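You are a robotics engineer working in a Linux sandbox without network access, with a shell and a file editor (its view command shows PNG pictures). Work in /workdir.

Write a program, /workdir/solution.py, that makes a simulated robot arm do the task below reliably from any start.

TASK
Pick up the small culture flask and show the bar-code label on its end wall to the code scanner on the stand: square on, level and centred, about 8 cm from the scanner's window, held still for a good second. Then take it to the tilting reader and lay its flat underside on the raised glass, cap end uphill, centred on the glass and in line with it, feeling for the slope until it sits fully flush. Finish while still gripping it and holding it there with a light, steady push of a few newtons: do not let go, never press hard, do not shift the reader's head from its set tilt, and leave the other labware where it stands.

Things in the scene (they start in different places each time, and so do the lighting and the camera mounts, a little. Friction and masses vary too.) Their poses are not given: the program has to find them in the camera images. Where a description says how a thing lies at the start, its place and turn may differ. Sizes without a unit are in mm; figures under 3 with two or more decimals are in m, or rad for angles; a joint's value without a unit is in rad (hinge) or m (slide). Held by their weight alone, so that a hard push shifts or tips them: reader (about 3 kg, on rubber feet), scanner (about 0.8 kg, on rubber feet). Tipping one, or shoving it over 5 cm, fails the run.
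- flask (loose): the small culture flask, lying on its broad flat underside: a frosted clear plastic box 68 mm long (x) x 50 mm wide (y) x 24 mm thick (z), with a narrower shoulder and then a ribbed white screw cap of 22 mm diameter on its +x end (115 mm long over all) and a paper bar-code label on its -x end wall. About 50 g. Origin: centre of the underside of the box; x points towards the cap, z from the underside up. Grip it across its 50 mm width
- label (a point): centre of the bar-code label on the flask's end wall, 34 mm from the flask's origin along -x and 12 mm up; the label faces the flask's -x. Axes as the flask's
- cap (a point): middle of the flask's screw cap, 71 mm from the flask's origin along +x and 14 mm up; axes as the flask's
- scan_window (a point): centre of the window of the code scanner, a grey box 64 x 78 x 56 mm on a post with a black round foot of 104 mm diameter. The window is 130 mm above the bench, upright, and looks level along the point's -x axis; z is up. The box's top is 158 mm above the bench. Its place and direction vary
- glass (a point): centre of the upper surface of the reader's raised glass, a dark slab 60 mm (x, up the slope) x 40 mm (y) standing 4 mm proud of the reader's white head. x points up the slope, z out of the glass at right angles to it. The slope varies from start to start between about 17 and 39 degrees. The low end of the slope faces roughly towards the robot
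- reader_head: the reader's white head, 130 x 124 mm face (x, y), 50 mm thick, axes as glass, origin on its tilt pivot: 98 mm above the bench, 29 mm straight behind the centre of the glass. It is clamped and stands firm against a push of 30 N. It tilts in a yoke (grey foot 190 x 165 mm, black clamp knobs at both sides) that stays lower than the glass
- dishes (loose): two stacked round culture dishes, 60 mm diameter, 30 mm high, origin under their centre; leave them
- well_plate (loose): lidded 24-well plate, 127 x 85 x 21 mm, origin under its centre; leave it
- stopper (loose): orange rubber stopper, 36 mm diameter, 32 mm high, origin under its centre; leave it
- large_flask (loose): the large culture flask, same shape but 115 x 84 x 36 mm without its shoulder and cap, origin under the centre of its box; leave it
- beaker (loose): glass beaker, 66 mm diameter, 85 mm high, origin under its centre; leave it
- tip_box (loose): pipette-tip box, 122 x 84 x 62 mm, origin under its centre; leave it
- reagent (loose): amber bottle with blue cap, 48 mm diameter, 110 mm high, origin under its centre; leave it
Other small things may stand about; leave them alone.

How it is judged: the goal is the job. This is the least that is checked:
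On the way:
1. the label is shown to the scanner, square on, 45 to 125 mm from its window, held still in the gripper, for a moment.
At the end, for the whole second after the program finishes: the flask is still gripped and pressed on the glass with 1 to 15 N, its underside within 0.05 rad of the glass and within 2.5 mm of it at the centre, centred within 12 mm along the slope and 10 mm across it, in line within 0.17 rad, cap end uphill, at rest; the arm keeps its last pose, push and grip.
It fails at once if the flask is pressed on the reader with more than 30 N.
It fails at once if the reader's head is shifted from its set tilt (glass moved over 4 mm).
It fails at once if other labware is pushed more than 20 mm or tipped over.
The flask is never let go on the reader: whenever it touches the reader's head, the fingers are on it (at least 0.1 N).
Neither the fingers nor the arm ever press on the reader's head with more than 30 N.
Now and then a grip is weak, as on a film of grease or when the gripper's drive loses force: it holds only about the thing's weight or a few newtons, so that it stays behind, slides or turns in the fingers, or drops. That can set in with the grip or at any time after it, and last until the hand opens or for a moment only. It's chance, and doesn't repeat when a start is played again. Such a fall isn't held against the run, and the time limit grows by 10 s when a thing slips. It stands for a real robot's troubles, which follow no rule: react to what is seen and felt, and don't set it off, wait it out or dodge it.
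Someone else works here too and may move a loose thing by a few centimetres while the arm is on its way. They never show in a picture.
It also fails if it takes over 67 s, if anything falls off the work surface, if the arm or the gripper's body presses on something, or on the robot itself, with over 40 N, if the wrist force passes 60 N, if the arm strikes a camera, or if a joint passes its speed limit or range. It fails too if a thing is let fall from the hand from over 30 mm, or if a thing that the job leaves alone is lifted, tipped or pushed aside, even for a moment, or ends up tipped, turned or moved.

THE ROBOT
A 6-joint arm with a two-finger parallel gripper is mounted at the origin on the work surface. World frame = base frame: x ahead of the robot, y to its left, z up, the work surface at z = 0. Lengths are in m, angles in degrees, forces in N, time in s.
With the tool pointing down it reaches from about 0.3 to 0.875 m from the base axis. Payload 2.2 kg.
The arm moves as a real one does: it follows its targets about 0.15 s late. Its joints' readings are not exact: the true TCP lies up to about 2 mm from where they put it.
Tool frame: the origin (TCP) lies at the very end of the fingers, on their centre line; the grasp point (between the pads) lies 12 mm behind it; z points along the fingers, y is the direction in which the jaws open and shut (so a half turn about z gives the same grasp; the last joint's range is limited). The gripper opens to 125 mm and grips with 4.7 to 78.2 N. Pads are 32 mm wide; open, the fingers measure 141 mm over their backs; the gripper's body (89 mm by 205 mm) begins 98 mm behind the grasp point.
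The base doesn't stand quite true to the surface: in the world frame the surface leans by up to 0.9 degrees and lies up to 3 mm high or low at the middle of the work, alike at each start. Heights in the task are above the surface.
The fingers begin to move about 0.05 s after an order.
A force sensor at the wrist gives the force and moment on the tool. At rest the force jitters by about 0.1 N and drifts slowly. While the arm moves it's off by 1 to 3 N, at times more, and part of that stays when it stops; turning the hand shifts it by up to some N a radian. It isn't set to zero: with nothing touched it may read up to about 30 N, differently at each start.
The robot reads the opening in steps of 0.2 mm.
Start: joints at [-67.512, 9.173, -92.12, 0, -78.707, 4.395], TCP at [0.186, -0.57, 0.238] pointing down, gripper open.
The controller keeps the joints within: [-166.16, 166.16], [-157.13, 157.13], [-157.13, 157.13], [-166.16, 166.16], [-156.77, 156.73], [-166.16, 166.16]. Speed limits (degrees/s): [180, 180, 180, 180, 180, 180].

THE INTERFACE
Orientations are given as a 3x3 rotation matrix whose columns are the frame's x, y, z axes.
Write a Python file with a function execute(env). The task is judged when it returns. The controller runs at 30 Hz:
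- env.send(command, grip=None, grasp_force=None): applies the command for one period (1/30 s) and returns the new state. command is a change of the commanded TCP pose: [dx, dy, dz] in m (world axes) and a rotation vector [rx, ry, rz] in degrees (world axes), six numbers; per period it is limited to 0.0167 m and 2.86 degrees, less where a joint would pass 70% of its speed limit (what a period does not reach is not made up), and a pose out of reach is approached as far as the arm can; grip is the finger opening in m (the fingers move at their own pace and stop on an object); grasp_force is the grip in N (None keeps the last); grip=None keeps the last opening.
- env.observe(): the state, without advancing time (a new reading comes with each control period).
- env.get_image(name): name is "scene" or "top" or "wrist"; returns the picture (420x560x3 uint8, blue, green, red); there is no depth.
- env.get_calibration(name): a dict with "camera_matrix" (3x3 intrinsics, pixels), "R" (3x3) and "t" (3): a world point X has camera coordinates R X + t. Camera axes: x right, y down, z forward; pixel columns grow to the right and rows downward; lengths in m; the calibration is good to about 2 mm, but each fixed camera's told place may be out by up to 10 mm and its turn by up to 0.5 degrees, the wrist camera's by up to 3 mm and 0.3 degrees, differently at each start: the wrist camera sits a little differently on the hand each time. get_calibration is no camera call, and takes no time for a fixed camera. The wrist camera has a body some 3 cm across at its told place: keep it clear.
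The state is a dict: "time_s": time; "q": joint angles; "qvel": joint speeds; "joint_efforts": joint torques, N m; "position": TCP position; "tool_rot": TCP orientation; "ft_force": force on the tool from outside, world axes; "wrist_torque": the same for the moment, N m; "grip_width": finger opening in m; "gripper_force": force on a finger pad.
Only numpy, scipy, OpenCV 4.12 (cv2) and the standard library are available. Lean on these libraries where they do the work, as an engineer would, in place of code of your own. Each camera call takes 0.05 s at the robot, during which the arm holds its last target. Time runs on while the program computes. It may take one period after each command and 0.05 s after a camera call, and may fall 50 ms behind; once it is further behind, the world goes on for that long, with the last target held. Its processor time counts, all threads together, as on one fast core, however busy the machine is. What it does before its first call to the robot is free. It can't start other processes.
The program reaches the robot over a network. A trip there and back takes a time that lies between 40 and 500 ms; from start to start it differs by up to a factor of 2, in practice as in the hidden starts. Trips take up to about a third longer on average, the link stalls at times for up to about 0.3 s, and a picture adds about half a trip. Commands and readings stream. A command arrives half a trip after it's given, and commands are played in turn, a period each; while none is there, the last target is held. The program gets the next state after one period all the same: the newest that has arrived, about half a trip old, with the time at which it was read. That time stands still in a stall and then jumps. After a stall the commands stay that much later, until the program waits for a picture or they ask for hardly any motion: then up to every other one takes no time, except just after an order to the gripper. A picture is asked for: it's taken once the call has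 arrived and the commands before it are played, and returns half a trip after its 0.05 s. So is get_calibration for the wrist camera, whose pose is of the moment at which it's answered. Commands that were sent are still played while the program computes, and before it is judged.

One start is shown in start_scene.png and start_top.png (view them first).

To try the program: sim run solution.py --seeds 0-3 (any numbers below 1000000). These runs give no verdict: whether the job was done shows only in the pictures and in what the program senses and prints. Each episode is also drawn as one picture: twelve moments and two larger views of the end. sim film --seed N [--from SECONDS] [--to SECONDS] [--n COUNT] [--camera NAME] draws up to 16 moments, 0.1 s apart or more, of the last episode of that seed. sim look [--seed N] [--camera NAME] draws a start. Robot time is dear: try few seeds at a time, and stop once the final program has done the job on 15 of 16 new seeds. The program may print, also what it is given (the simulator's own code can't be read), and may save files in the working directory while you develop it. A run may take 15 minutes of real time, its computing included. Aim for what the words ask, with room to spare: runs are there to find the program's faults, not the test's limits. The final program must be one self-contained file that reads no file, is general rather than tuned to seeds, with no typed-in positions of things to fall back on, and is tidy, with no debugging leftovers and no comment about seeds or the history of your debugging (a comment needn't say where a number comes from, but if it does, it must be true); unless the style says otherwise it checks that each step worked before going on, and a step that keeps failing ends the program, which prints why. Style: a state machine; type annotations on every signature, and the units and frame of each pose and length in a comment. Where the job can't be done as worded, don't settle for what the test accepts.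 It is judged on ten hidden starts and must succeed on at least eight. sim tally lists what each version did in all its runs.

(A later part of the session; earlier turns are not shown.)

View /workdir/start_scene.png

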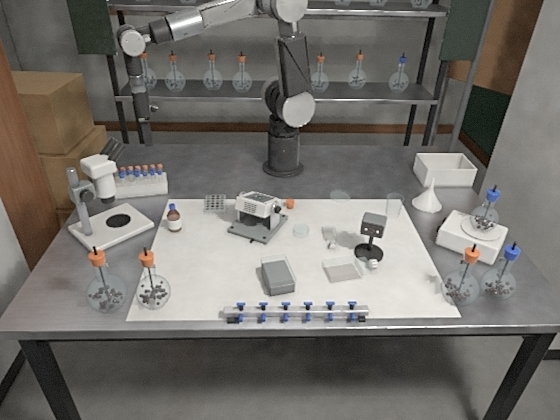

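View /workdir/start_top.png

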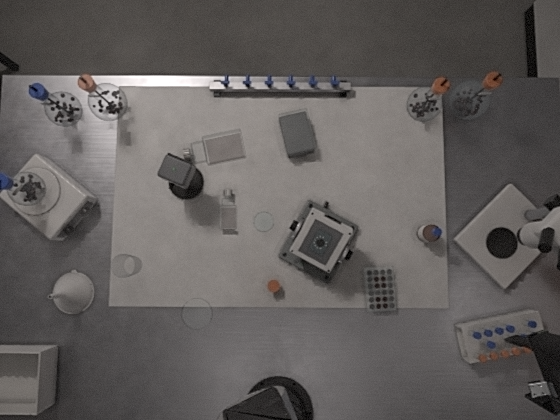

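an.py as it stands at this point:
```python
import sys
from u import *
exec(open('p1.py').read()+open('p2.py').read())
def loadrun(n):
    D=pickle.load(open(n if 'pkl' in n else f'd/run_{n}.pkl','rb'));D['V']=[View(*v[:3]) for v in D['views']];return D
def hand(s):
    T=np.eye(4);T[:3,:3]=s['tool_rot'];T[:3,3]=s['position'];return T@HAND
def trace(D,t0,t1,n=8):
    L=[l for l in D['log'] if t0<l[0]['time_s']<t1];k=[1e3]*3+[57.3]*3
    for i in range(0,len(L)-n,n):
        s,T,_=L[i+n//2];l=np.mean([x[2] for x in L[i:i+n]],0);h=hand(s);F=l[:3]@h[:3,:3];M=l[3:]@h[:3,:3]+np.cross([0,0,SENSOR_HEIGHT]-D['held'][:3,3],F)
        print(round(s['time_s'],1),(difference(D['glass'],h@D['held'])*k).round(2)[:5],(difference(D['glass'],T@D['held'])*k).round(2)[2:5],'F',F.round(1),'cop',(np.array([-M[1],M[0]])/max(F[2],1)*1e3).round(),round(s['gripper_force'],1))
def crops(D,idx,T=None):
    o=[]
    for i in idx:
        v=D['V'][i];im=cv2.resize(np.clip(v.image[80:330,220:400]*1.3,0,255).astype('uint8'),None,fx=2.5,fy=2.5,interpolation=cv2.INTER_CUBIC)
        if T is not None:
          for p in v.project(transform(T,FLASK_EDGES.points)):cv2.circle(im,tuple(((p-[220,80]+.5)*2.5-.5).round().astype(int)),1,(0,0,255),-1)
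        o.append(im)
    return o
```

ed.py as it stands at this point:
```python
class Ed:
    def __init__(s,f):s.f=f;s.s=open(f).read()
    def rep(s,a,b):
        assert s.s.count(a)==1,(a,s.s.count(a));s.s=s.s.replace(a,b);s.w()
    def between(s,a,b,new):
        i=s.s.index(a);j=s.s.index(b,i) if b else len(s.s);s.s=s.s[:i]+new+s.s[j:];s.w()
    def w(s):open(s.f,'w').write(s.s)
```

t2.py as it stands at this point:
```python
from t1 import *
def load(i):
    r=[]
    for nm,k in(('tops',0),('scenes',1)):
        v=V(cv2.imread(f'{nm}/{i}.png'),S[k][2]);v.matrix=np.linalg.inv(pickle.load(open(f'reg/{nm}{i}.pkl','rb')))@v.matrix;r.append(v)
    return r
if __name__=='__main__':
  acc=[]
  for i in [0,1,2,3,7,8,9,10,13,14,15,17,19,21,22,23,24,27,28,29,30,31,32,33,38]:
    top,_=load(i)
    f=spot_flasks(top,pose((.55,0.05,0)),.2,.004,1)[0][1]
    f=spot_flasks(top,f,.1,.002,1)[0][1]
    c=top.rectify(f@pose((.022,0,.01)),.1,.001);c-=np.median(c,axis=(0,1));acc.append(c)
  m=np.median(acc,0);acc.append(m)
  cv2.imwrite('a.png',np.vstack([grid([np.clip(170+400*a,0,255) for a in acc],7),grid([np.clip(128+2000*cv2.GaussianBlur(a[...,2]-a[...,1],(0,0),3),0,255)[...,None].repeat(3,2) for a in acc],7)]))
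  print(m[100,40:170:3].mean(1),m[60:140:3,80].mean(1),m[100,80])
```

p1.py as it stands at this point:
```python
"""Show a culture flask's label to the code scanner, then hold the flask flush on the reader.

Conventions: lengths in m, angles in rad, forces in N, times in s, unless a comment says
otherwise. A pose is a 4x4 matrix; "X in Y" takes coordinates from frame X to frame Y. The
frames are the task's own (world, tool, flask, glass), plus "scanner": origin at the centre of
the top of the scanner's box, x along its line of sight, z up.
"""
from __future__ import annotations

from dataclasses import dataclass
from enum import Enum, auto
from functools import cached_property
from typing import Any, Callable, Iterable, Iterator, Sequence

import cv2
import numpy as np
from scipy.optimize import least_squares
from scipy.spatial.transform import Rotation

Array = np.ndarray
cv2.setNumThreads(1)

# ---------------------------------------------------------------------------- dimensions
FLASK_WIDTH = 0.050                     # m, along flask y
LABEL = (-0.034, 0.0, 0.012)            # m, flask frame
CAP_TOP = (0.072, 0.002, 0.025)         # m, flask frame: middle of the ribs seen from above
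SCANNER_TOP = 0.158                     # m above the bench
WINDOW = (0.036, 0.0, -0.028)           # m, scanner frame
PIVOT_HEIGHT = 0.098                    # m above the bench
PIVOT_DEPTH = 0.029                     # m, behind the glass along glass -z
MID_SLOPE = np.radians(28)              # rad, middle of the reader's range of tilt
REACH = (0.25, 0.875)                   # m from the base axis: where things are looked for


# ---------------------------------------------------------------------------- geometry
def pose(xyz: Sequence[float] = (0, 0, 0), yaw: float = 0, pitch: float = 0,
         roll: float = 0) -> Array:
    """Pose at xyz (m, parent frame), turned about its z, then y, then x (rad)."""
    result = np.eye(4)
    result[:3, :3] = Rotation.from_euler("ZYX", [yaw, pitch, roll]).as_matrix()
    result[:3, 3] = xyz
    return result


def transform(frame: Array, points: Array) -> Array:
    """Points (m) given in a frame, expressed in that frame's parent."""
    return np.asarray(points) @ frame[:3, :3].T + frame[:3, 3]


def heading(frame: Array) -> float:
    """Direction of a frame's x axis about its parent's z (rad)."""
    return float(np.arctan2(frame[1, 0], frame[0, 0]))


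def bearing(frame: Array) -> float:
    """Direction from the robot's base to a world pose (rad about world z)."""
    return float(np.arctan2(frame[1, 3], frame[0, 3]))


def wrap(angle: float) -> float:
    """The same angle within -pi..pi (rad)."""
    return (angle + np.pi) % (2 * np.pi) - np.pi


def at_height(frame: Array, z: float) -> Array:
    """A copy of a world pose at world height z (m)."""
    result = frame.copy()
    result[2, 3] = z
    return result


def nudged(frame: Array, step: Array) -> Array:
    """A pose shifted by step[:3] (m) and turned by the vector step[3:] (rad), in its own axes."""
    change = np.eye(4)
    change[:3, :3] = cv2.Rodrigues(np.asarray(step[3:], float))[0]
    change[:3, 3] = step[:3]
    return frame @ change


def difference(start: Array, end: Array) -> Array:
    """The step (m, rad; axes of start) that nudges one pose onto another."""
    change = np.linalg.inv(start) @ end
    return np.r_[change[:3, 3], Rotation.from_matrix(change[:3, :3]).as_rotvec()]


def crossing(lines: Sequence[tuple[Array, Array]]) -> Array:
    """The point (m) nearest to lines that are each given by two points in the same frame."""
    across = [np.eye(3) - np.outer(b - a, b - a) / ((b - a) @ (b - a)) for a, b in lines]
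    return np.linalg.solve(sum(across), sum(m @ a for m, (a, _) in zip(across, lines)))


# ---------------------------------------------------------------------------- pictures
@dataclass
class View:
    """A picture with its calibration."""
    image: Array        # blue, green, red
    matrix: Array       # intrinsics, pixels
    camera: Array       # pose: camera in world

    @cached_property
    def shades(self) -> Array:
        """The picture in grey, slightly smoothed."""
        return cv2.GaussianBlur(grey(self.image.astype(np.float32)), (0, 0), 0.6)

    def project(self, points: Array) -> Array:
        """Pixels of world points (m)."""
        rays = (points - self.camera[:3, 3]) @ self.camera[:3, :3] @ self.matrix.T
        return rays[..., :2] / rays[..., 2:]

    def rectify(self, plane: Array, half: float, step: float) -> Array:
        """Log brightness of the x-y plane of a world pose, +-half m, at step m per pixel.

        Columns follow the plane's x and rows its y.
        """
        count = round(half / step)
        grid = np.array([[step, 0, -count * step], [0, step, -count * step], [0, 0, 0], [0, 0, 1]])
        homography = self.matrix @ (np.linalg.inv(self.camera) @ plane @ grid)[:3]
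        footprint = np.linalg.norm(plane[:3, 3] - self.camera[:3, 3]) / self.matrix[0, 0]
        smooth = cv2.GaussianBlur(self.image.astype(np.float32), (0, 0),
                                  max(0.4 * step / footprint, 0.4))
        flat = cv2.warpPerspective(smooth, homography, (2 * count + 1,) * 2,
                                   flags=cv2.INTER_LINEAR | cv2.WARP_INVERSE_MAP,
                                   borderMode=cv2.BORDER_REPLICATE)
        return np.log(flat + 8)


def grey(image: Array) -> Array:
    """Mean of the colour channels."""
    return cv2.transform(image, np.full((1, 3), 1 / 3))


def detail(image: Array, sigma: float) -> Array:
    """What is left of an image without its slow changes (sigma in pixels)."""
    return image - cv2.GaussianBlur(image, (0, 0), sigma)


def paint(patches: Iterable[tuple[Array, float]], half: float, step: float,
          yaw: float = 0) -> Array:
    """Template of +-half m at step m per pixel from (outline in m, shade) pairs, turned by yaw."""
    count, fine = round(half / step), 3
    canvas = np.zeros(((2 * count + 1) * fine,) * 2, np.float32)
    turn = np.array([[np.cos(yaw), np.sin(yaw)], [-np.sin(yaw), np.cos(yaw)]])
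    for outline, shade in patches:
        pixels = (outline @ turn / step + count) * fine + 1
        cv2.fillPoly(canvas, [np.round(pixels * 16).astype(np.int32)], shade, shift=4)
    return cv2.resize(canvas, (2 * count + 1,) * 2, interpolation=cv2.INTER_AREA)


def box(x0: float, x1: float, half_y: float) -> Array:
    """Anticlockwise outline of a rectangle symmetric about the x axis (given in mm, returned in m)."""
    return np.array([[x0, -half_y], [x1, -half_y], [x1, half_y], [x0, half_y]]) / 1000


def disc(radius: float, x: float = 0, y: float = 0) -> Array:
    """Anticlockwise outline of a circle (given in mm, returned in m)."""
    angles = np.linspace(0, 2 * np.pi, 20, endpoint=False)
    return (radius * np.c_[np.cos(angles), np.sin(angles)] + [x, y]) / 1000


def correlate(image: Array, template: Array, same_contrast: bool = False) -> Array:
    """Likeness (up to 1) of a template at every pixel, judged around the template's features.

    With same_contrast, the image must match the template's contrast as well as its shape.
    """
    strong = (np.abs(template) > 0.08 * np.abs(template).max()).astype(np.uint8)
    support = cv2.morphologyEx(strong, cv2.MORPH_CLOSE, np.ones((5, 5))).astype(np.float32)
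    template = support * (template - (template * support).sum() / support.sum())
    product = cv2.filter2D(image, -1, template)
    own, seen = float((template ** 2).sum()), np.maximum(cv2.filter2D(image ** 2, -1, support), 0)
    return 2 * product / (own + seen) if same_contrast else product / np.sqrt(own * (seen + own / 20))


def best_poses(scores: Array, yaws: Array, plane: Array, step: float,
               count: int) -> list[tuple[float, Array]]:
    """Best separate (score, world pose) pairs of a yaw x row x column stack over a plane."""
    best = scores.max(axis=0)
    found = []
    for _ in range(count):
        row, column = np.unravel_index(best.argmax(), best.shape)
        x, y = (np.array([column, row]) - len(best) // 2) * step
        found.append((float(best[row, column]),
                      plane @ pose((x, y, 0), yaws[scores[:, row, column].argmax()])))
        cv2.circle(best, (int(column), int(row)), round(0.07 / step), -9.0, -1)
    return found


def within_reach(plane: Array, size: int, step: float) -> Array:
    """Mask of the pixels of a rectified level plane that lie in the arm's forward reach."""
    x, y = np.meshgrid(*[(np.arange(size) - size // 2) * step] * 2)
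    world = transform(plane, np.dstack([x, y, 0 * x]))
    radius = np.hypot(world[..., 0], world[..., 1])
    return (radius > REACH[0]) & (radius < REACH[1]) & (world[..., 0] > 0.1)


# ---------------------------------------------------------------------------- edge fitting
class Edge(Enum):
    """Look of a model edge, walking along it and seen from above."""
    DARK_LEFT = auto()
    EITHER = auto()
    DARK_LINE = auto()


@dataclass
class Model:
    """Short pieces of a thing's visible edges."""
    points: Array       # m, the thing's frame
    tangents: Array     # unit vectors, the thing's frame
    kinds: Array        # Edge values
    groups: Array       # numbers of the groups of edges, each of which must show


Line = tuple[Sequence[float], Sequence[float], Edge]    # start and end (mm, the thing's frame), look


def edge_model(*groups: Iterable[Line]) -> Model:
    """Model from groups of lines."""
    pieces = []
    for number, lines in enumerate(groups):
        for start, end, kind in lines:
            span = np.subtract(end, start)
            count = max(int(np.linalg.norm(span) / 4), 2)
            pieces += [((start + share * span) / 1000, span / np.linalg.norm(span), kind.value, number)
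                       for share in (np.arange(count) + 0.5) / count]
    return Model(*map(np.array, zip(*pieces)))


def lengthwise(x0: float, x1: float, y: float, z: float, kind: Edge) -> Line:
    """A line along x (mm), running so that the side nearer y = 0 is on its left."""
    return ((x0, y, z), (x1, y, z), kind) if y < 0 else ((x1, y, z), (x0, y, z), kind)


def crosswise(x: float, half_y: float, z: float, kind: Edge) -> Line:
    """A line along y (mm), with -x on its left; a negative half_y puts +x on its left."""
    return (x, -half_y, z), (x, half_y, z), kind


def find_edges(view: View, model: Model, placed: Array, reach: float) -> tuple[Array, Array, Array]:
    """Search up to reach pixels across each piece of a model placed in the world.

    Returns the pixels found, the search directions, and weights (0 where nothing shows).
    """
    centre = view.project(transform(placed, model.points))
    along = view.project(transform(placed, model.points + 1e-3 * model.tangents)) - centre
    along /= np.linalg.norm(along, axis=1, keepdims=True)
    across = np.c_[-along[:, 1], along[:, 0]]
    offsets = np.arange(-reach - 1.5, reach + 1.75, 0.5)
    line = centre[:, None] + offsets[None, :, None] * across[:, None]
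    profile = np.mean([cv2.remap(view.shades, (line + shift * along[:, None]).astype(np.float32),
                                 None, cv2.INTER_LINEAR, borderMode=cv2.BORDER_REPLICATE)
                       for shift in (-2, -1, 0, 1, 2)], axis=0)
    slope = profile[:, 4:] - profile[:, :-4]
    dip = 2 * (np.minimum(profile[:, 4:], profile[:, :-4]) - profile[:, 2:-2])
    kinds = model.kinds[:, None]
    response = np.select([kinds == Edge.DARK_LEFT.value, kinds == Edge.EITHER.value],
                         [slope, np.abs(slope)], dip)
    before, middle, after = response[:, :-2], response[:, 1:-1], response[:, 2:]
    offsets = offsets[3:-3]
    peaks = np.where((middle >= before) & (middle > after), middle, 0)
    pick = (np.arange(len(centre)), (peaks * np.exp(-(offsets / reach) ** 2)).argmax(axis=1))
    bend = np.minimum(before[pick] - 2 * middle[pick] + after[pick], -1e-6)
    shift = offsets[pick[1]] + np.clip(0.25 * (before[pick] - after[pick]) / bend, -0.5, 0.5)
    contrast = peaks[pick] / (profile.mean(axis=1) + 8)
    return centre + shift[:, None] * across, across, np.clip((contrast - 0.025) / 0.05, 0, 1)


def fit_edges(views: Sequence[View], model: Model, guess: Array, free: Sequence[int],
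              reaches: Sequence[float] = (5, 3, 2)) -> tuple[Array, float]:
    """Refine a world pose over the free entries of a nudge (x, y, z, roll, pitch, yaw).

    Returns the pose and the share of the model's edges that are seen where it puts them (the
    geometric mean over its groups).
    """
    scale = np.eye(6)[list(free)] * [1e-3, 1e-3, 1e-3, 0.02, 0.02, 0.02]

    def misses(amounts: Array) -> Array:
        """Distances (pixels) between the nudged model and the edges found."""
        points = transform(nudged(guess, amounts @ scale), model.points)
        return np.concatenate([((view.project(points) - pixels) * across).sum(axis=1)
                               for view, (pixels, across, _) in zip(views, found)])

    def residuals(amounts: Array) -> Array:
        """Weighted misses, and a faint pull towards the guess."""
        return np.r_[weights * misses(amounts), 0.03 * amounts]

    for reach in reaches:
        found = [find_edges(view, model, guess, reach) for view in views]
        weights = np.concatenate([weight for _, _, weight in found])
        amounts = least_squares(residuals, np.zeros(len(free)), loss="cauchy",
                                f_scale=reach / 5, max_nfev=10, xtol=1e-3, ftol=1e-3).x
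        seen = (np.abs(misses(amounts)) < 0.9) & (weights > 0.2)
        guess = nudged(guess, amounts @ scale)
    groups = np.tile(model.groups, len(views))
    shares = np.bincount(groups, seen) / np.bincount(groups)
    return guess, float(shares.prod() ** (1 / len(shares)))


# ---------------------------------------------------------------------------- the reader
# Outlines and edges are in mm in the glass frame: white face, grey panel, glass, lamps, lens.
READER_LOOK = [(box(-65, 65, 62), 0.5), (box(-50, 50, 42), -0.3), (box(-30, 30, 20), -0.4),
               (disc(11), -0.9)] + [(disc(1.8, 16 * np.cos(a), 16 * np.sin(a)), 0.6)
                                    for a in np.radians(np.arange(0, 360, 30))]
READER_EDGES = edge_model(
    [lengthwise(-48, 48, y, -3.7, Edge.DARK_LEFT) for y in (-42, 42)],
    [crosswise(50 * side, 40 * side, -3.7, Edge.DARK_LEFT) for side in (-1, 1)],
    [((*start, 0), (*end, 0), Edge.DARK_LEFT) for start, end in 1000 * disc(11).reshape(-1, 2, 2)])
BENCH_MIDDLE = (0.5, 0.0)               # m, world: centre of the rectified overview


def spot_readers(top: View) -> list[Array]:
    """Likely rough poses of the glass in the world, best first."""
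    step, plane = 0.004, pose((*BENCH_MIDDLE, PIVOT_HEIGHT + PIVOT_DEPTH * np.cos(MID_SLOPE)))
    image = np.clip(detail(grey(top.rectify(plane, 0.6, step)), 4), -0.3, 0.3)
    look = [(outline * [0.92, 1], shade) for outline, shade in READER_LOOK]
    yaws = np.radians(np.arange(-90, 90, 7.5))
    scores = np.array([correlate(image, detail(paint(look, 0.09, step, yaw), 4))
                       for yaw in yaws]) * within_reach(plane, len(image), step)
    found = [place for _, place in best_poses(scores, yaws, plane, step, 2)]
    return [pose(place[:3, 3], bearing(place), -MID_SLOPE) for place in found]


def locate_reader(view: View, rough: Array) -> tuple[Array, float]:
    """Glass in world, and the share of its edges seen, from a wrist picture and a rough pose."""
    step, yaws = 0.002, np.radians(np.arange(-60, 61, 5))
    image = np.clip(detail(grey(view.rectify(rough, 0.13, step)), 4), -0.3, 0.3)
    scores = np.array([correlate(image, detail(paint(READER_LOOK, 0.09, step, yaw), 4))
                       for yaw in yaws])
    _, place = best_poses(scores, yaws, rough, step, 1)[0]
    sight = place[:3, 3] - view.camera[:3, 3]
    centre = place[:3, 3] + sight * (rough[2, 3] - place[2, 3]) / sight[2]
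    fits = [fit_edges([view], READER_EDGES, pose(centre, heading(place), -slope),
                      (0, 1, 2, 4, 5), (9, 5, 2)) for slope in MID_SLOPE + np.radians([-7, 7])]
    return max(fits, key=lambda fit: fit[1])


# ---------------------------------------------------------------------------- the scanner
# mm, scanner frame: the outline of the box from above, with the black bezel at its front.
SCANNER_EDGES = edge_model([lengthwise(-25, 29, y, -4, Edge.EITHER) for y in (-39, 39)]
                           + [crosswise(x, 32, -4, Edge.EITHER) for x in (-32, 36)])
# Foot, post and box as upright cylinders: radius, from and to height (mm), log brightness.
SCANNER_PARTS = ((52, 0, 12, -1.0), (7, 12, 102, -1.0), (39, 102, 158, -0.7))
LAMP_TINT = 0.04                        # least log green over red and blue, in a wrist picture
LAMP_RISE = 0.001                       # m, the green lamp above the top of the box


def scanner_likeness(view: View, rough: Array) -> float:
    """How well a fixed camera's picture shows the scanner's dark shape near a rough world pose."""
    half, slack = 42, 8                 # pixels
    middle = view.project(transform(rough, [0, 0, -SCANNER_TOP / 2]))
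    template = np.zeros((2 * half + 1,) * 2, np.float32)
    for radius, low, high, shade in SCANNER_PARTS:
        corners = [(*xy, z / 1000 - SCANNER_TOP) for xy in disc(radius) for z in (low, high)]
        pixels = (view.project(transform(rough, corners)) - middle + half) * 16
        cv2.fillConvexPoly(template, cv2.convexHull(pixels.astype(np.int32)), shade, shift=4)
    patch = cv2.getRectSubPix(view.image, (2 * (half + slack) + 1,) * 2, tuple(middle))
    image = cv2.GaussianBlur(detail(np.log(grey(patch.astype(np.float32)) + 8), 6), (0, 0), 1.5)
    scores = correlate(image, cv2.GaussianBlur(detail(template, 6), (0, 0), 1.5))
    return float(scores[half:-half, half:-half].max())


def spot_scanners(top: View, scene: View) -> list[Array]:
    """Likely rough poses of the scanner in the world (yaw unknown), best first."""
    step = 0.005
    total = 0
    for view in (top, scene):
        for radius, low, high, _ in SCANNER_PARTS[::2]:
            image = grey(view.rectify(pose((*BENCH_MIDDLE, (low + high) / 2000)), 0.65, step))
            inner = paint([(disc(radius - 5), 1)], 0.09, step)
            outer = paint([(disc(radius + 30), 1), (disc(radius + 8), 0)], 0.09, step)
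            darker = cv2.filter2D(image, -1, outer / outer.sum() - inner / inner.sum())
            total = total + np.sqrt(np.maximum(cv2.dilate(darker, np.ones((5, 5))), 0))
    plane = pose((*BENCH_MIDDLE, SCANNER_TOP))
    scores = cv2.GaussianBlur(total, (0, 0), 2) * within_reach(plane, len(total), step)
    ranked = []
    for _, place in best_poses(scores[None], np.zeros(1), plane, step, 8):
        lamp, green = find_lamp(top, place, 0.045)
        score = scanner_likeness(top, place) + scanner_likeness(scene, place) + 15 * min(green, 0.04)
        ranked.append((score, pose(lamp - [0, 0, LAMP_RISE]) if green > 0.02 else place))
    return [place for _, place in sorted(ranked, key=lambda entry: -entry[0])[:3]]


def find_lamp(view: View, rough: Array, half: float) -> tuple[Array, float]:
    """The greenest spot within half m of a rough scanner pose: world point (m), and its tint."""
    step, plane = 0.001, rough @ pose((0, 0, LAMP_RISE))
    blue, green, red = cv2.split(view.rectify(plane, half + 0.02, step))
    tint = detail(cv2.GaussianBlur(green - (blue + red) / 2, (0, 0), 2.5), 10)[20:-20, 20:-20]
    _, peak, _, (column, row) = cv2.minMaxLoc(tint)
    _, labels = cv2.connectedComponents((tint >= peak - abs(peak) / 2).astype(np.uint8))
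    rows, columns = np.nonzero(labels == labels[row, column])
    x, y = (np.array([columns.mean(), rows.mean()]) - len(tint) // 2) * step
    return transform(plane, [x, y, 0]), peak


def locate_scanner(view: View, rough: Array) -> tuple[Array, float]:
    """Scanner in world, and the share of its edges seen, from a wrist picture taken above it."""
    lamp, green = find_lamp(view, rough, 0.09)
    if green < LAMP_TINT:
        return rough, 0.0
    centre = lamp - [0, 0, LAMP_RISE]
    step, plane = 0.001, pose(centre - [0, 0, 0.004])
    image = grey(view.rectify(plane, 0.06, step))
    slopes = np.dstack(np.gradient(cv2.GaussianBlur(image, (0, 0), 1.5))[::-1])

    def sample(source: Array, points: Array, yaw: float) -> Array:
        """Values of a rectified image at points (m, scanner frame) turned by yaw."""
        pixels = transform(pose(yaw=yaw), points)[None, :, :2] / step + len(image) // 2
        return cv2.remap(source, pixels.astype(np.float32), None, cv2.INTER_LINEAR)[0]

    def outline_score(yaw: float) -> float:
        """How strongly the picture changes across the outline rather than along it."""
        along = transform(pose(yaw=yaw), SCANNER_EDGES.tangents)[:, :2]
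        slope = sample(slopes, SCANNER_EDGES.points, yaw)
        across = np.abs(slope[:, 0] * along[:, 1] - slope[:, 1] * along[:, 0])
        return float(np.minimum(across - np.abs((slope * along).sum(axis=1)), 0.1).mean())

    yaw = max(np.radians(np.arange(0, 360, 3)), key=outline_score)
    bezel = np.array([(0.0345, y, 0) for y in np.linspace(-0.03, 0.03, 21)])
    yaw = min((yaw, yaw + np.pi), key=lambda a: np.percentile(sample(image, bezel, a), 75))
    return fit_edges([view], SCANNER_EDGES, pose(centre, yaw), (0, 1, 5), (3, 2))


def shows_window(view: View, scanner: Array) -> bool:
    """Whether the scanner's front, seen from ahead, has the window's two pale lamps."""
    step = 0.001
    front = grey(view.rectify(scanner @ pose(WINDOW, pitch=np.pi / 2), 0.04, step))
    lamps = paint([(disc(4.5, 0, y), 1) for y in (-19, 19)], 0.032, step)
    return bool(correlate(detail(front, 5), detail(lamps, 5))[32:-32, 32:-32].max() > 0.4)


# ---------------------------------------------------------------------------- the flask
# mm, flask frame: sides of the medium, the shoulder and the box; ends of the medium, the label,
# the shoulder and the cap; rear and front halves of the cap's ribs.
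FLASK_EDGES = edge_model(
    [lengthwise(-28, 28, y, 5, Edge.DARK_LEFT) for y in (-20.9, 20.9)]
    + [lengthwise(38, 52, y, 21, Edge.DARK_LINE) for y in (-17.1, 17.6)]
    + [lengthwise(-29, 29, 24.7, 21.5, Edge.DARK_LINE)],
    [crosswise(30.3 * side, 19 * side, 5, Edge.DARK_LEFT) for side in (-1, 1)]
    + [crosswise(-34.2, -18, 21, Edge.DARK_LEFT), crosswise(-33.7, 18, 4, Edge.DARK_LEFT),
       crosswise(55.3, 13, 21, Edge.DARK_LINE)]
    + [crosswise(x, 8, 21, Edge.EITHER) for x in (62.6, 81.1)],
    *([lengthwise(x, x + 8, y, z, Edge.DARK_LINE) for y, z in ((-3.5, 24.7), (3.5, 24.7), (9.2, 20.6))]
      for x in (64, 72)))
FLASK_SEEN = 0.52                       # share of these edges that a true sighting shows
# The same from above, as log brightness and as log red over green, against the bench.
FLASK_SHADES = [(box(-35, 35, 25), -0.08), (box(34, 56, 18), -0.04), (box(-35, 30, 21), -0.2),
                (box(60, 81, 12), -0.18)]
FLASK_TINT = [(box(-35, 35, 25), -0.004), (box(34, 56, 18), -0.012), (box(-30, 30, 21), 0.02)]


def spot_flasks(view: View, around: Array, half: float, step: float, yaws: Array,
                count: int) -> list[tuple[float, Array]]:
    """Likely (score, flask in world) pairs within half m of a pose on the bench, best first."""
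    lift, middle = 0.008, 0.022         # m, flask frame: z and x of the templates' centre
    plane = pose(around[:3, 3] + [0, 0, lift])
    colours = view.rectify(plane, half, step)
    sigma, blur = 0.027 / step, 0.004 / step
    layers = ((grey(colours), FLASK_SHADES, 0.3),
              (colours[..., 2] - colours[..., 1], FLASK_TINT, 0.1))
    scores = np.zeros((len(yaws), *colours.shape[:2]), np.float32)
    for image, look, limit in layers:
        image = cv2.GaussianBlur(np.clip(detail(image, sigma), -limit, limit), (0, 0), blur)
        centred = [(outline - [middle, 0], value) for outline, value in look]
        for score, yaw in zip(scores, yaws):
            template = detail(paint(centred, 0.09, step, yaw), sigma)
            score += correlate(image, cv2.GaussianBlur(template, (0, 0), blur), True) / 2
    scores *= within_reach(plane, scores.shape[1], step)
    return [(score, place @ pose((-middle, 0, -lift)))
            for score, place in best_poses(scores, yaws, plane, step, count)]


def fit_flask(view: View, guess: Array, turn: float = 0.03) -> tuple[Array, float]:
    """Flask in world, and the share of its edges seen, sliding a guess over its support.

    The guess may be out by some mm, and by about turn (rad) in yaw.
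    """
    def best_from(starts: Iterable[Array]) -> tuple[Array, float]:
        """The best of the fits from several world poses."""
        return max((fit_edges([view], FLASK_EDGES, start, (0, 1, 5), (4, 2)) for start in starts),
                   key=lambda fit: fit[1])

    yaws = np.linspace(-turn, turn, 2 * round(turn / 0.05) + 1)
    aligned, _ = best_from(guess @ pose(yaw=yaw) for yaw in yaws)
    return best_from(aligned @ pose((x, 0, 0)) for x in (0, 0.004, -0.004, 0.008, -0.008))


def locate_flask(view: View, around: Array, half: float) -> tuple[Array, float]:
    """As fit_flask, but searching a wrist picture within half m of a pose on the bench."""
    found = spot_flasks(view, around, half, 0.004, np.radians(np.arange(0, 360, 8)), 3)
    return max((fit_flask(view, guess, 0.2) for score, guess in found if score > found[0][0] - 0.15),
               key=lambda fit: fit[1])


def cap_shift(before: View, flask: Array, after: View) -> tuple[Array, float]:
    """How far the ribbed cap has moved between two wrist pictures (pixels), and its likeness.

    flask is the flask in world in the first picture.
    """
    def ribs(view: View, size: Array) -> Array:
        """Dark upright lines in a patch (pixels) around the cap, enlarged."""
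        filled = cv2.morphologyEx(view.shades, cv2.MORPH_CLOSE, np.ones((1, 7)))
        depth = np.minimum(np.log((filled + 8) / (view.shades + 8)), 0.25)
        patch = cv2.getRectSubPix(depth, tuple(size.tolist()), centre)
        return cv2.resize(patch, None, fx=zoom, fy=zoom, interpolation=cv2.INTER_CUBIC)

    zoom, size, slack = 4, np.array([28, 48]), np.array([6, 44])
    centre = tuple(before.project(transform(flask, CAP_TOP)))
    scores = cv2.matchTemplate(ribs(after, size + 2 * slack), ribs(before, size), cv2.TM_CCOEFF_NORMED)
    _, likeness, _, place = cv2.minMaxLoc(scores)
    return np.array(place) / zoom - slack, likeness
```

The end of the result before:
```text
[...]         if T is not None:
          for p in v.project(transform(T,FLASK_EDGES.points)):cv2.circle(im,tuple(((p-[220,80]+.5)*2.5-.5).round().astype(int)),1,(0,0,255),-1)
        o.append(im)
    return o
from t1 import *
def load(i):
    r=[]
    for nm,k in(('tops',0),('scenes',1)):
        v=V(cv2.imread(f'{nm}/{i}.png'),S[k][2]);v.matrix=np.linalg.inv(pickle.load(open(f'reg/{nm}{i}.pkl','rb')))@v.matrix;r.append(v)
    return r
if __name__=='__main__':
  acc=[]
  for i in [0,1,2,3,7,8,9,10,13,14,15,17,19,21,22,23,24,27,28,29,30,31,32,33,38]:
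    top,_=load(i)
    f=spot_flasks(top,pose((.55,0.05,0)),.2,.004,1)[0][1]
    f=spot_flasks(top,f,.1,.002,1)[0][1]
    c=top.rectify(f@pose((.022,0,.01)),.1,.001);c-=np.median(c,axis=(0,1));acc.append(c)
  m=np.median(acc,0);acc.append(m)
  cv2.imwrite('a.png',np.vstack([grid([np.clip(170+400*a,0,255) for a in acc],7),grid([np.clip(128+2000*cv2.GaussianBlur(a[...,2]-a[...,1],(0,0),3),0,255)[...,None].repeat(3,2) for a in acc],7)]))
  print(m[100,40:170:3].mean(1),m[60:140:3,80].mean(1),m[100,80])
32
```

```bash
cd /workdir; cat t.py > ts.py; cat >> ts.py <<'EOF'

def _short(self):
    try: self.find_reader()
    except StepFailed as e: print(e)
    print(self.reader_guesses)
Job.run=_short
EOF
sim run ts.py --seeds 103
```

```text
seed 103: ran (6.32 s, 0.45 s of it while the program computed)
  peaks (forces smoothed over 0.04 s; joint_speed as a share of its limit): {'wrist_N': 1.66, 'joint_speed': 0.24}
  printed:
               [locate_reader v0 seen 0.00 at [ 434.5748 -238.1316  130.5466] yaw -30.8 cpu 0.23]
    the reader is not in the wrist picture
    [array([[ 0.6158, -0.7166, -0.3275,  0.584 ],
           [ 0.6327,  0.6975, -0.3364,  0.6   ],
           [ 0.4695,  0.    ,  0.8829,  0.1236],
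           [ 0.    ,  0.    ,  0.    ,  1.    ]]), array([[ 0.7484,  0.5306, -0.3979,  0.492 ],
           [-0.4685,  0.8476,  0.2491, -0.308 ],
           [ 0.4695,  0.    ,  0.8829,  0.1236],
           [ 0.    ,  0.    ,  0.    ,  1.    ]])]
    after end: (8.7, [-7.0, -84.0]) (8.7, [-8.0, -83.0]) (8.7, [-7.0, -83.0]) (8.7, [-6.0, -84.0])
    saved d/run_21068603.pkl bench 0.0 held [0. 0. 0.]
seed 103 drawn, picture: /workdir/pics/film_37_103.png
1 run
```

```bash
cd /workdir; cat > r1.py <<'EOF'
from an import *
import glob
def stack(view,rough):
    step, yaws = 0.002, np.radians(np.arange(-60, 61, 5))
    image = np.clip(detail(grey(view.rectify(rough, 0.13, step)), 4), -0.3, 0.3)
    scores = np.array([correlate(image, detail(paint(READER_LOOK, 0.09, step, yaw), 4)) for yaw in yaws])
    return image,scores,best_poses(scores, yaws, rough, step, 3)
o=[]
for f in sorted(glob.glob('d/run_*.pkl')):
    D=loadrun(f)
    if not D['V'] or 'fixed' not in D:continue
    g=spot_readers(View(*D['fixed'][0]))
    im,sc,b=stack(D['V'][0],g[0]); r,s=locate_reader(D['V'][0],g[0])
    print(f,[(round(x,2),(difference(g[0],p)[[0,1,5]]*[1e3,1e3,57.3]).round()) for x,p in b],round(s,2),np.degrees(np.arcsin(D['glass'][2,0])).round(),(difference(D['glass'],r)*[1e3,1e3,1e3,57,57,57]).round())
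    if '21068603' in f or len(o)<3:o.append(cv2.resize(np.clip(128+400*im,0,255).astype('uint8'),None,fx=3,fy=3))
cv2.imwrite('a.png',np.hstack(o))
EOF
python3 r1.py
```

View /workdir/a.png

```text
d/run_18888961.pkl [(0.43, array([ -8.,  -4., -10.])), (0.26, array([ -26., -106.,  -10.])), (0.26, array([104., -56.,   0.]))] 1.0 34.0 [ 0. -1.  0. -1. -0.  0.]
d/run_19097845.pkl [(0.5, array([-10.,   6.,   0.])), (0.27, array([ -8., 110.,   0.])), (0.24, array([  2., -98.,   0.]))] 1.0 18.0 [ 0. -0.  1.  1. -0. -0.]
d/run_19175576.pkl [(0.57, array([  8., -10., -15.])), (0.27, array([-108.,    4.,  -15.])), (0.25, array([ 42.,  88., -15.]))] 1.0 24.0 [ 0. -1.  0. -1.  0.  0.]
d/run_19175831.pkl [(0.63, array([-10.,  -8., -10.])), (0.29, array([ 26.,  92., -10.])), (0.25, array([ -42., -108.,  -10.]))] 1.0 30.0 [ 0. -1.  1.  1. -0. -0.]
d/run_19548901.pkl [(0.58, array([  6.,  -4., -20.])), (0.3, array([ -22., -104.,  -15.])), (0.26, array([ 42.,  94., -20.]))] 1.0 18.0 [-0.  0. -0.  0.  0. -0.]
d/run_19566336.pkl [(0.5, array([-10.,   6.,   0.])), (0.27, array([ -8., 110.,   0.])), (0.24, array([  2., -98.,   0.]))] 1.0 18.0 [ 0. -0.  1.  1. -0. -0.]
d/run_19607511.pkl [(0.63, array([-10.,  -8., -10.])), (0.29, array([ 26.,  92., -10.])), (0.25, array([ -42., -108.,  -10.]))] 1.0 30.0 [ 1. -1.  1.  1. -0.  0.]
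d/run_19620167.pkl [(0.46, array([  6.,   2., -25.])), (0.26, array([ 98., -58.,  60.])), (0.24, array([ -20., -102.,  -25.]))] 1.0 31.0 [-2. -1. -3. -0.  1.  0.]
d/run_19845761.pkl [(0.63, array([-10.,  -8., -10.])), (0.29, array([ 26.,  92., -10.])), (0.25, array([ -42., -108.,  -10.]))] 1.0 30.0 [ 0. -1.  1.  1. -0. -0.]
d/run_19882685.pkl [(0.54, array([ -4.,   8., -20.])), (0.27, array([-98.,  70., -30.])), (0.25, array([ 42., 102., -20.]))] 1.0 28.0 [-0. -2.  0. -0.  0.  0.]
d/run_19884695.pkl [(0.47, array([  6.,   2., -25.])), (0.26, array([ 98., -58.,  60.])), (0.24, array([ -20., -102.,  -25.]))] 1.0 31.0 [-2. -1. -3. -0.  1. -0.]
d/run_19892760.pkl [(0.58, array([  6.,  -4., -20.])), (0.3, array([ -22., -104.,  -15.])), (0.26, array([ 36.,  96., -20.]))] 1.0 18.0 [-0.  0. -0.  0.  0. -0.]
d/run_20081443.pkl [(0.54, array([ -4.,   8., -20.])), (0.27, array([-98.,  70., -30.])), (0.25, array([ 42., 102., -20.]))] 1.0 28.0 [-0. -2.  0. -0.  0.  0.]
d/run_20082672.pkl [(0.43, array([ -8.,   4., -20.])), (0.24, array([ 26., 102., -15.])), (0.22, array([-44., -94., -20.]))] 1.0 37.0 [ 1. -0.  1. -0. -0. -0.]
d/run_20085428.pkl [(0.6, array([  0.,   0., -15.])), (0.26, array([ 34.,  98., -15.])), (0.25, array([-112.,   32.,  -20.]))] 1.0 23.0 [ 0. -1.  0. -1.  0.  0.]
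d/run_20088181.pkl [(0.46, array([  6.,   2., -25.])), (0.26, array([ 98., -58.,  60.])), (0.24, array([ -20., -102.,  -25.]))] 1.0 31.0 [-2. -1. -3. -0.  1.  0.]
d/run_20251953.pkl [(0.35, array([-4.,  6., -5.])), (0.24, array([-10., 108.,   0.])), (0.22, array([-110.,   32.,   -5.]))] 1.0 35.0 [ 1. -1.  1. -1. -0.  0.]
d/run_20255834.pkl [(0.55, array([  0.,  -2., -15.])), (0.28, array([ -28., -102.,  -15.])), (0.27, array([ 42.,  94., -15.]))] 0.95 28.0 [-1. -1. -1. -0.  0.  0.]
d/run_20256843.pkl [(0.51, array([-10.,  -8., -10.])), (0.27, array([ 26.,  92., -10.])), (0.23, array([-76., 130.,  -0.]))] 0.98 32.0 [ 1. -0.  1. -0. -0.  0.]
d/run_20272923.pkl [(0.58, array([  4.,   2., -15.])), (0.26, array([-32., -96., -15.])), (0.24, array([-110.,   30.,  -20.]))] 1.0 20.0 [ 0. -1.  1.  1. -0.  0.]
d/run_20341391.pkl [(0.47, array([-10., -10., -20.])), (0.26, array([ 34.,  86., -20.])), (0.25, array([112., -30., -20.]))] 1.0 18.0 [ 1. -0.  1.  1. -1.  0.]
d/run_20341756.pkl [(0.58, array([  4.,  -6., -15.])), (0.26, array([-104.,   32.,  -20.])), (0.23, array([ 44.,  90., -15.]))] 1.0 24.0 [ 1. -0.  1.  1. -0. -0.]
d/run_20361541.pkl [(0.48, array([  4.,  -8., -10.])), (0.27, array([-112.,  -10.,  -10.])), (0.24, array([ 20.,  94., -10.]))] 0.98 31.0 [ 0. -1.  0. -0.  0.  0.]
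d/run_20374674.pkl [(0.46, array([ -2.,  -2., -25.])), (0.27, array([-90.,  68., -35.])), (0.26, array([ 58.,  86., -25.]))] 0.98 29.0 [-1. -2. -1. -1.  0.  0.]
d/run_20579564.pkl [(0.42, array([ -8.,  -4., -10.])), (0.26, array([ -26., -106.,  -10.])), (0.26, array([104., -56.,   0.]))] 1.0 34.0 [ 0. -1.  0. -1. -0. -0.]
d/run_20590895.pkl [(0.5, array([-10.,   6.,   0.])), (0.27, array([ -8., 110.,   0.])), (0.24, array([  2., -98.,   0.]))] 1.0 18.0 [ 0. -0.  1.  1. -0. -0.]
d/run_20609497.pkl [(0.6, array([  0.,   0., -15.])), (0.26, array([ 36.,  98., -15.])), (0.25, array([-112.,   32.,  -20.]))] 1.0 23.0 [-0. -1.  0. -0.  0.  0.]
d/run_20802876.pkl [(0.43, array([ -8.,  -4., -10.])), (0.26, array([ -26., -106.,  -10.])), (0.26, array([104., -56.,   0.]))] 1.0 34.0 [ 0. -1.  0. -1. -0. -0.]
d/run_20814979.pkl [(0.6, array([  0.,   0., -15.])), (0.26, array([ 36.,  98., -15.])), (0.25, array([-112.,   32.,  -20.]))] 1.0 23.0 [ 0. -1.  0. -0.  0.  0.]
d/run_20815220.pkl [(0.5, array([-10.,   6.,   0.])), (0.27, array([ -8., 110.,   0.])), (0.24, array([  2., -98.,   0.]))] 1.0 18.0 [ 0. -0.  1.  1. -0. -0.]
d/run_21068603.pkl [(0.24, array([-130.,   26.,    0.])), (0.24, array([  2., -18.,   5.])), (0.22, array([-96., -36.,  10.]))] 0.0 0.0 [ 435. -238.  131.   -3.   -8.  -31.]
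```

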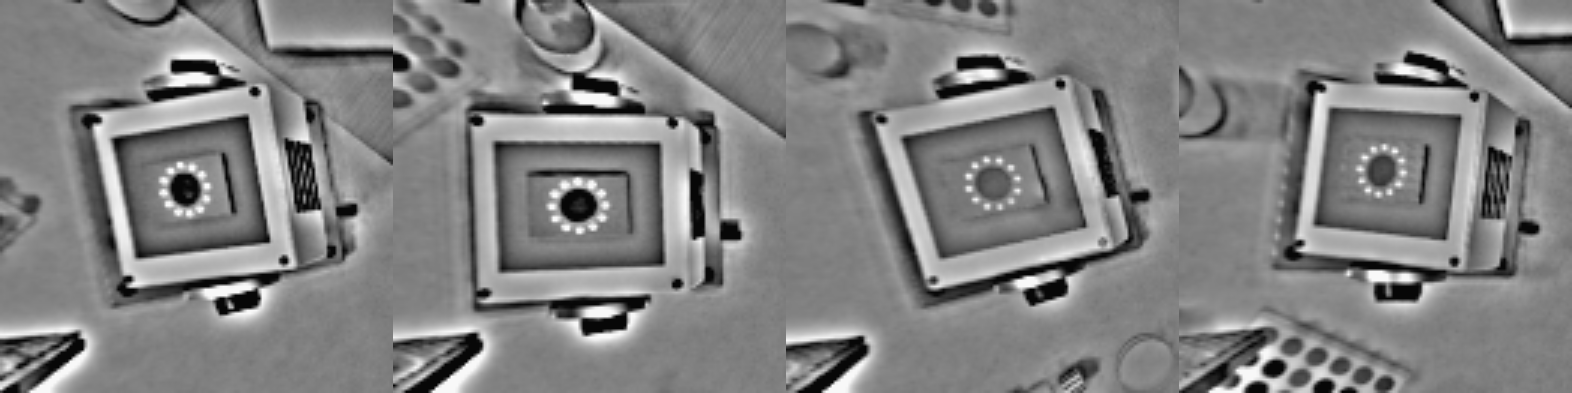

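```bash
cd /workdir; cat > e_.py <<'EOF'
from ed import Ed
e=Ed('p1.py')
e.between('def locate_reader(','\n\n# ---------------------------------------------------------------------------- the scanner','''def locate_reader(view: View, rough: Array) -> tuple[Array, float]:
    """Glass in world, and the share of its edges seen, from a wrist picture and a rough pose."""
    step, yaws = 0.0025, np.radians(np.arange(-54, 55, 6))
    templates = [detail(paint(READER_LOOK, 0.09, step, yaw), 3.2) for yaw in yaws]
    fits = []
    for slope in MID_SLOPE + np.radians([-8, 0, 8]):
        plane = pose(rough[:3, 3], heading(rough), -slope)
        image = np.clip(detail(grey(view.rectify(plane, 0.13, step)), 3.2), -0.3, 0.3)
        scores = np.array([correlate(image, template) for template in templates])
        _, place = best_poses(scores[:, 20:-20, 20:-20], yaws, plane, step, 1)[0]
        sight = place[:3, 3] - view.camera[:3, 3]
        centre = place[:3, 3] + sight * (rough[2, 3] - place[2, 3]) / sight[2]
        fits.append(fit_edges([view], READER_EDGES, pose(centre, heading(place), -slope),
                              (0, 1, 2, 4, 5), (9, 5, 2)))
    return max(fits, key=lambda fit: fit[1])
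''')
EOF
python3 e_.py; cat > r1.py <<'EOF'
from an import *
import glob,time
_fe=fit_edges;L=[]
def fit_edges(*a):
    r=_fe(*a);L.append(round(r[1],2));return r
import an;an.fit_edges=fit_edges
_bp=best_poses
def bp(*a):
    r=_bp(*a);L.append([round(x[0],2) for x in r]);return r
an.best_poses=bp
for f in sorted(glob.glob('d/run_*.pkl')):
    D=loadrun(f)
    if not D['V'] or 'fixed' not in D:continue
    L.clear();g=spot_readers(View(*D['fixed'][0]))
    t=time.process_time();r,s=locate_reader(D['V'][0],g[0])
    print(f[6:14],L,np.degrees(np.arcsin(r[2,0])).round(),(difference(D['glass'],r)*[1e3,1e3,1e3,57,57,57]).round(),round(time.process_time()-t,2))
import t2
for i in range(40):
    top,_=t2.load(i);L.clear();g=spot_readers(View(top.image,top.matrix,top.camera));print(i,L,g[0][:2,3].round(2),g[1][:2,3].round(2))
EOF
python3 r1.py
```

```text
18888961 [[0.69, 0.45], [0.46], 0.46, [0.42], 1.0, [0.6], 1.0] 34.0 [ 1. -1.  1.  1. -0. -0.] 0.27
19097845 [[0.58, 0.36], [0.6], 1.0, [0.49], 1.0, [0.41], 0.36] 19.0 [ 0. -0.  1.  1. -0. -0.] 0.28
19175576 [[0.65, 0.38], [0.47], 1.0, [0.55], 1.0, [0.37], 1.0] 24.0 [ 0. -1.  1.  0. -0.  0.] 0.31
19175831 [[0.66, 0.44], [0.44], 1.0, [0.66], 1.0, [0.51], 1.0] 30.0 [ 0. -1.  0.  0. -0. -0.] 0.36
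19548901 [[0.71, 0.38], [0.59], 1.0, [0.56], 1.0, [0.43], 1.0] 18.0 [-0.  0. -0. -1.  0.  0.] 0.3
19566336 [[0.58, 0.36], [0.6], 1.0, [0.48], 1.0, [0.41], 0.0] 19.0 [ 0. -0.  1.  1. -0. -0.] 0.29
19607511 [[0.66, 0.44], [0.44], 1.0, [0.66], 1.0, [0.51], 1.0] 30.0 [ 0. -1.  1. -0. -0.  0.] 0.43
19620167 [[0.68, 0.39], [0.39], 1.0, [0.48], 1.0, [0.49], 1.0] 30.0 [-1. -1. -2.  1.  1. -0.] 0.42
19845761 [[0.66, 0.44], [0.44], 1.0, [0.66], 1.0, [0.51], 1.0] 30.0 [ 0. -1.  1.  0. -0.  0.] 0.41
19882685 [[0.61, 0.42], [0.41], 0.32, [0.51], 0.98, [0.44], 1.0] 27.0 [-0. -2.  0. -0.  0.  0.] 0.44
19884695 [[0.68, 0.39], [0.39], 1.0, [0.48], 1.0, [0.49], 1.0] 30.0 [-1. -1. -2.  1.  1. -0.] 0.36
19892760 [[0.71, 0.38], [0.59], 1.0, [0.57], 1.0, [0.43], 1.0] 18.0 [-0.  0. -0. -1.  0.  0.] 0.28
20081443 [[0.61, 0.42], [0.41], 0.32, [0.51], 0.98, [0.44], 1.0] 27.0 [-0. -2.  0. -0.  0.  0.] 0.29
20082672 [[0.61, 0.4], [0.43], 0.36, [0.41], 0.86, [0.44], 1.0] 38.0 [ 1. -0.  1. -0. -0. -0.] 0.28
20085428 [[0.64, 0.43], [0.51], 1.0, [0.59], 1.0, [0.43], 1.0] 23.0 [ 0. -1.  1.  1. -0. -0.] 0.29
20088181 [[0.68, 0.39], [0.39], 1.0, [0.48], 1.0, [0.49], 1.0] 30.0 [-1. -1. -2.  1.  1. -0.] 0.27
20251953 [[0.62, 0.42], [0.44], 0.25, [0.35], 0.97, [0.57], 0.97] 35.0 [ 1. -1.  1.  2. -0.  0.] 0.27
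20255834 [[0.59, 0.41], [0.34], 0.97, [0.5], 0.97, [0.44], 0.95] 28.0 [-1. -1. -1. -1.  0.  0.] 0.36
20256843 [[0.68, 0.44], [0.42], 0.95, [0.49], 0.95, [0.52], 0.95] 32.0 [ 1. -0.  1. -1. -0.  0.] 0.29
20272923 [[0.67, 0.44], [0.58], 1.0, [0.58], 1.0, [0.39], 1.0] 20.0 [ 0. -1.  1. -0. -0.  0.] 0.27
20341391 [[0.71, 0.41], [0.63], 1.0, [0.5], 1.0, [0.36], 1.0] 19.0 [ 1. -0.  2.  2. -1. -0.] 0.36
20341756 [[0.57, 0.37], [0.5], 1.0, [0.57], 1.0, [0.42], 1.0] 24.0 [ 1. -0.  1. -0. -0.  0.] 0.3
20361541 [[0.56, 0.44], [0.34], 0.45, [0.44], 0.98, [0.48], 0.97] 31.0 [-0. -1. -0. -1.  0.  0.] 0.28
20374674 [[0.62, 0.38], [0.4], 0.32, [0.47], 1.0, [0.39], 0.98] 29.0 [-1. -2. -1. -0.  0.  0.] 0.28
20579564 [[0.69, 0.45], [0.45], 0.42, [0.42], 1.0, [0.6], 1.0] 34.0 [ 1. -1.  1.  1. -0. -0.] 0.28
20590895 [[0.58, 0.36], [0.6], 1.0, [0.48], 1.0, [0.41], 0.36] 19.0 [ 0. -0.  1.  1. -0. -0.] 0.3
20609497 [[0.64, 0.43], [0.51], 1.0, [0.59], 1.0, [0.43], 1.0] 23.0 [ 0. -1.  1.  1. -0. -0.] 0.28
20802876 [[0.69, 0.45], [0.45], 0.42, [0.42], 1.0, [0.6], 1.0] 34.0 [ 1. -1.  1.  1. -0. -0.] 0.28
20814979 [[0.64, 0.43], [0.51], 1.0, [0.59], 1.0, [0.43], 1.0] 23.0 [ 0. -1.  1.  1. -0. -0.] 0.28
20815220 [[0.58, 0.36], [0.6], 1.0, [0.49], 1.0, [0.41], 0.0] 19.0 [ 0. -0.  1.  1. -0. -0.] 0.31
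21068603 [[0.54, 0.37], [0.41], 0.38, [0.26], 0.97, [0.44], 0.97] 35.0 [ 486. -325.  124.   -8.  -34.  -25.] 0.28
0 [[0.69, 0.44]] [ 0.53 -0.36] [0.59 0.6 ]
1 [[0.66, 0.44]] [ 0.5 -0.1] [ 0.48 -0.6 ]
2 [[0.67, 0.42]] [ 0.6  -0.34] [ 0.48 -0.6 ]
3 [[0.58, 0.42]] [ 0.6  -0.33] [ 0.48 -0.6 ]
4 [[0.69, 0.46]] [ 0.57 -0.14] [ 0.48 -0.6 ]
5 [[0.7, 0.41]] [ 0.52 -0.15] [0.59 0.6 ]
6 [[0.61, 0.41]] [ 0.6  -0.15] [ 0.48 -0.6 ]
7 [[0.65, 0.42]] [ 0.5  -0.21] [ 0.48 -0.6 ]
8 [[0.62, 0.37]] [ 0.61 -0.28] [ 0.48 -0.6 ]
9 [[0.68, 0.45]] [ 0.67 -0.21] [ 0.48 -0.6 ]
10 [[0.59, 0.41]] [ 0.58 -0.25] [0.2 0.6]
11 [[0.67, 0.44]] [ 0.6  -0.27] [ 0.47 -0.6 ]
12 [[0.6, 0.35]] [ 0.66 -0.28] [0.55 0.31]
13 [[0.67, 0.47]] [ 0.53 -0.17] [0.59 0.6 ]
14 [[0.54, 0.35]] [ 0.52 -0.15] [ 0.75 -0.07]
15 [[0.62, 0.43]] [ 0.5  -0.14] [ 0.48 -0.6 ]
16 [[0.66, 0.39]] [ 0.5 -0.3] [ 0.47 -0.6 ]
17 [[0.67, 0.39]] [ 0.51 -0.32] [ 0.48 -0.6 ]
18 [[0.62, 0.37]] [ 0.64 -0.16] [ 0.48 -0.6 ]
19 [[0.6, 0.36]] [ 0.62 -0.28] [0.6 0.3]
20 [[0.64, 0.34]] [ 0.55 -0.27] [ 0.51 -0.37]
21 [[0.68, 0.41]] [ 0.58 -0.19] [ 0.48 -0.6 ]
22 [[0.64, 0.44]] [ 0.58 -0.26] [ 0.48 -0.6 ]
23 [[0.56, 0.37]] [ 0.54 -0.24] [ 0.48 -0.6 ]
24 [[0.68, 0.42]] [ 0.52 -0.16] [ 0.48 -0.6 ]
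25 [[0.52, 0.37]] [ 0.5  -0.33] [ 0.48 -0.6 ]
26 [[0.48, 0.34]] [ 0.47 -0.32] [ 0.48 -0.6 ]
27 [[0.6, 0.4]] [ 0.58 -0.2 ] [ 0.48 -0.6 ]
28 [[0.59, 0.44]] [ 0.62 -0.07] [ 0.47 -0.6 ]
29 [[0.69, 0.44]] [ 0.52 -0.23] [ 0.48 -0.6 ]
30 [[0.55, 0.34]] [ 0.5  -0.25] [0.62 0.3 ]
31 [[0.7, 0.43]] [ 0.6  -0.25] [ 0.48 -0.6 ]
32 [[0.7, 0.47]] [ 0.68 -0.22] [0.59 0.6 ]
33 [[0.6, 0.38]] [ 0.58 -0.2 ] [ 0.76 -0.08]
34 [[0.61, 0.43]] [ 0.52 -0.08] [ 0.48 -0.6 ]
35 [[0.58, 0.43]] [ 0.59 -0.32] [ 0.48 -0.6 ]
36 [[0.55, 0.38]] [ 0.51 -0.36] [ 0.48 -0.6 ]
37 [[0.74, 0.45]] [ 0.54 -0.18] [0.6 0.6]
38 [[0.61, 0.4]] [ 0.66 -0.14] [ 0.48 -0.6 ]
39 [[0.58, 0.4]] [ 0.48 -0.27] [ 0.48 -0.6 ]
```

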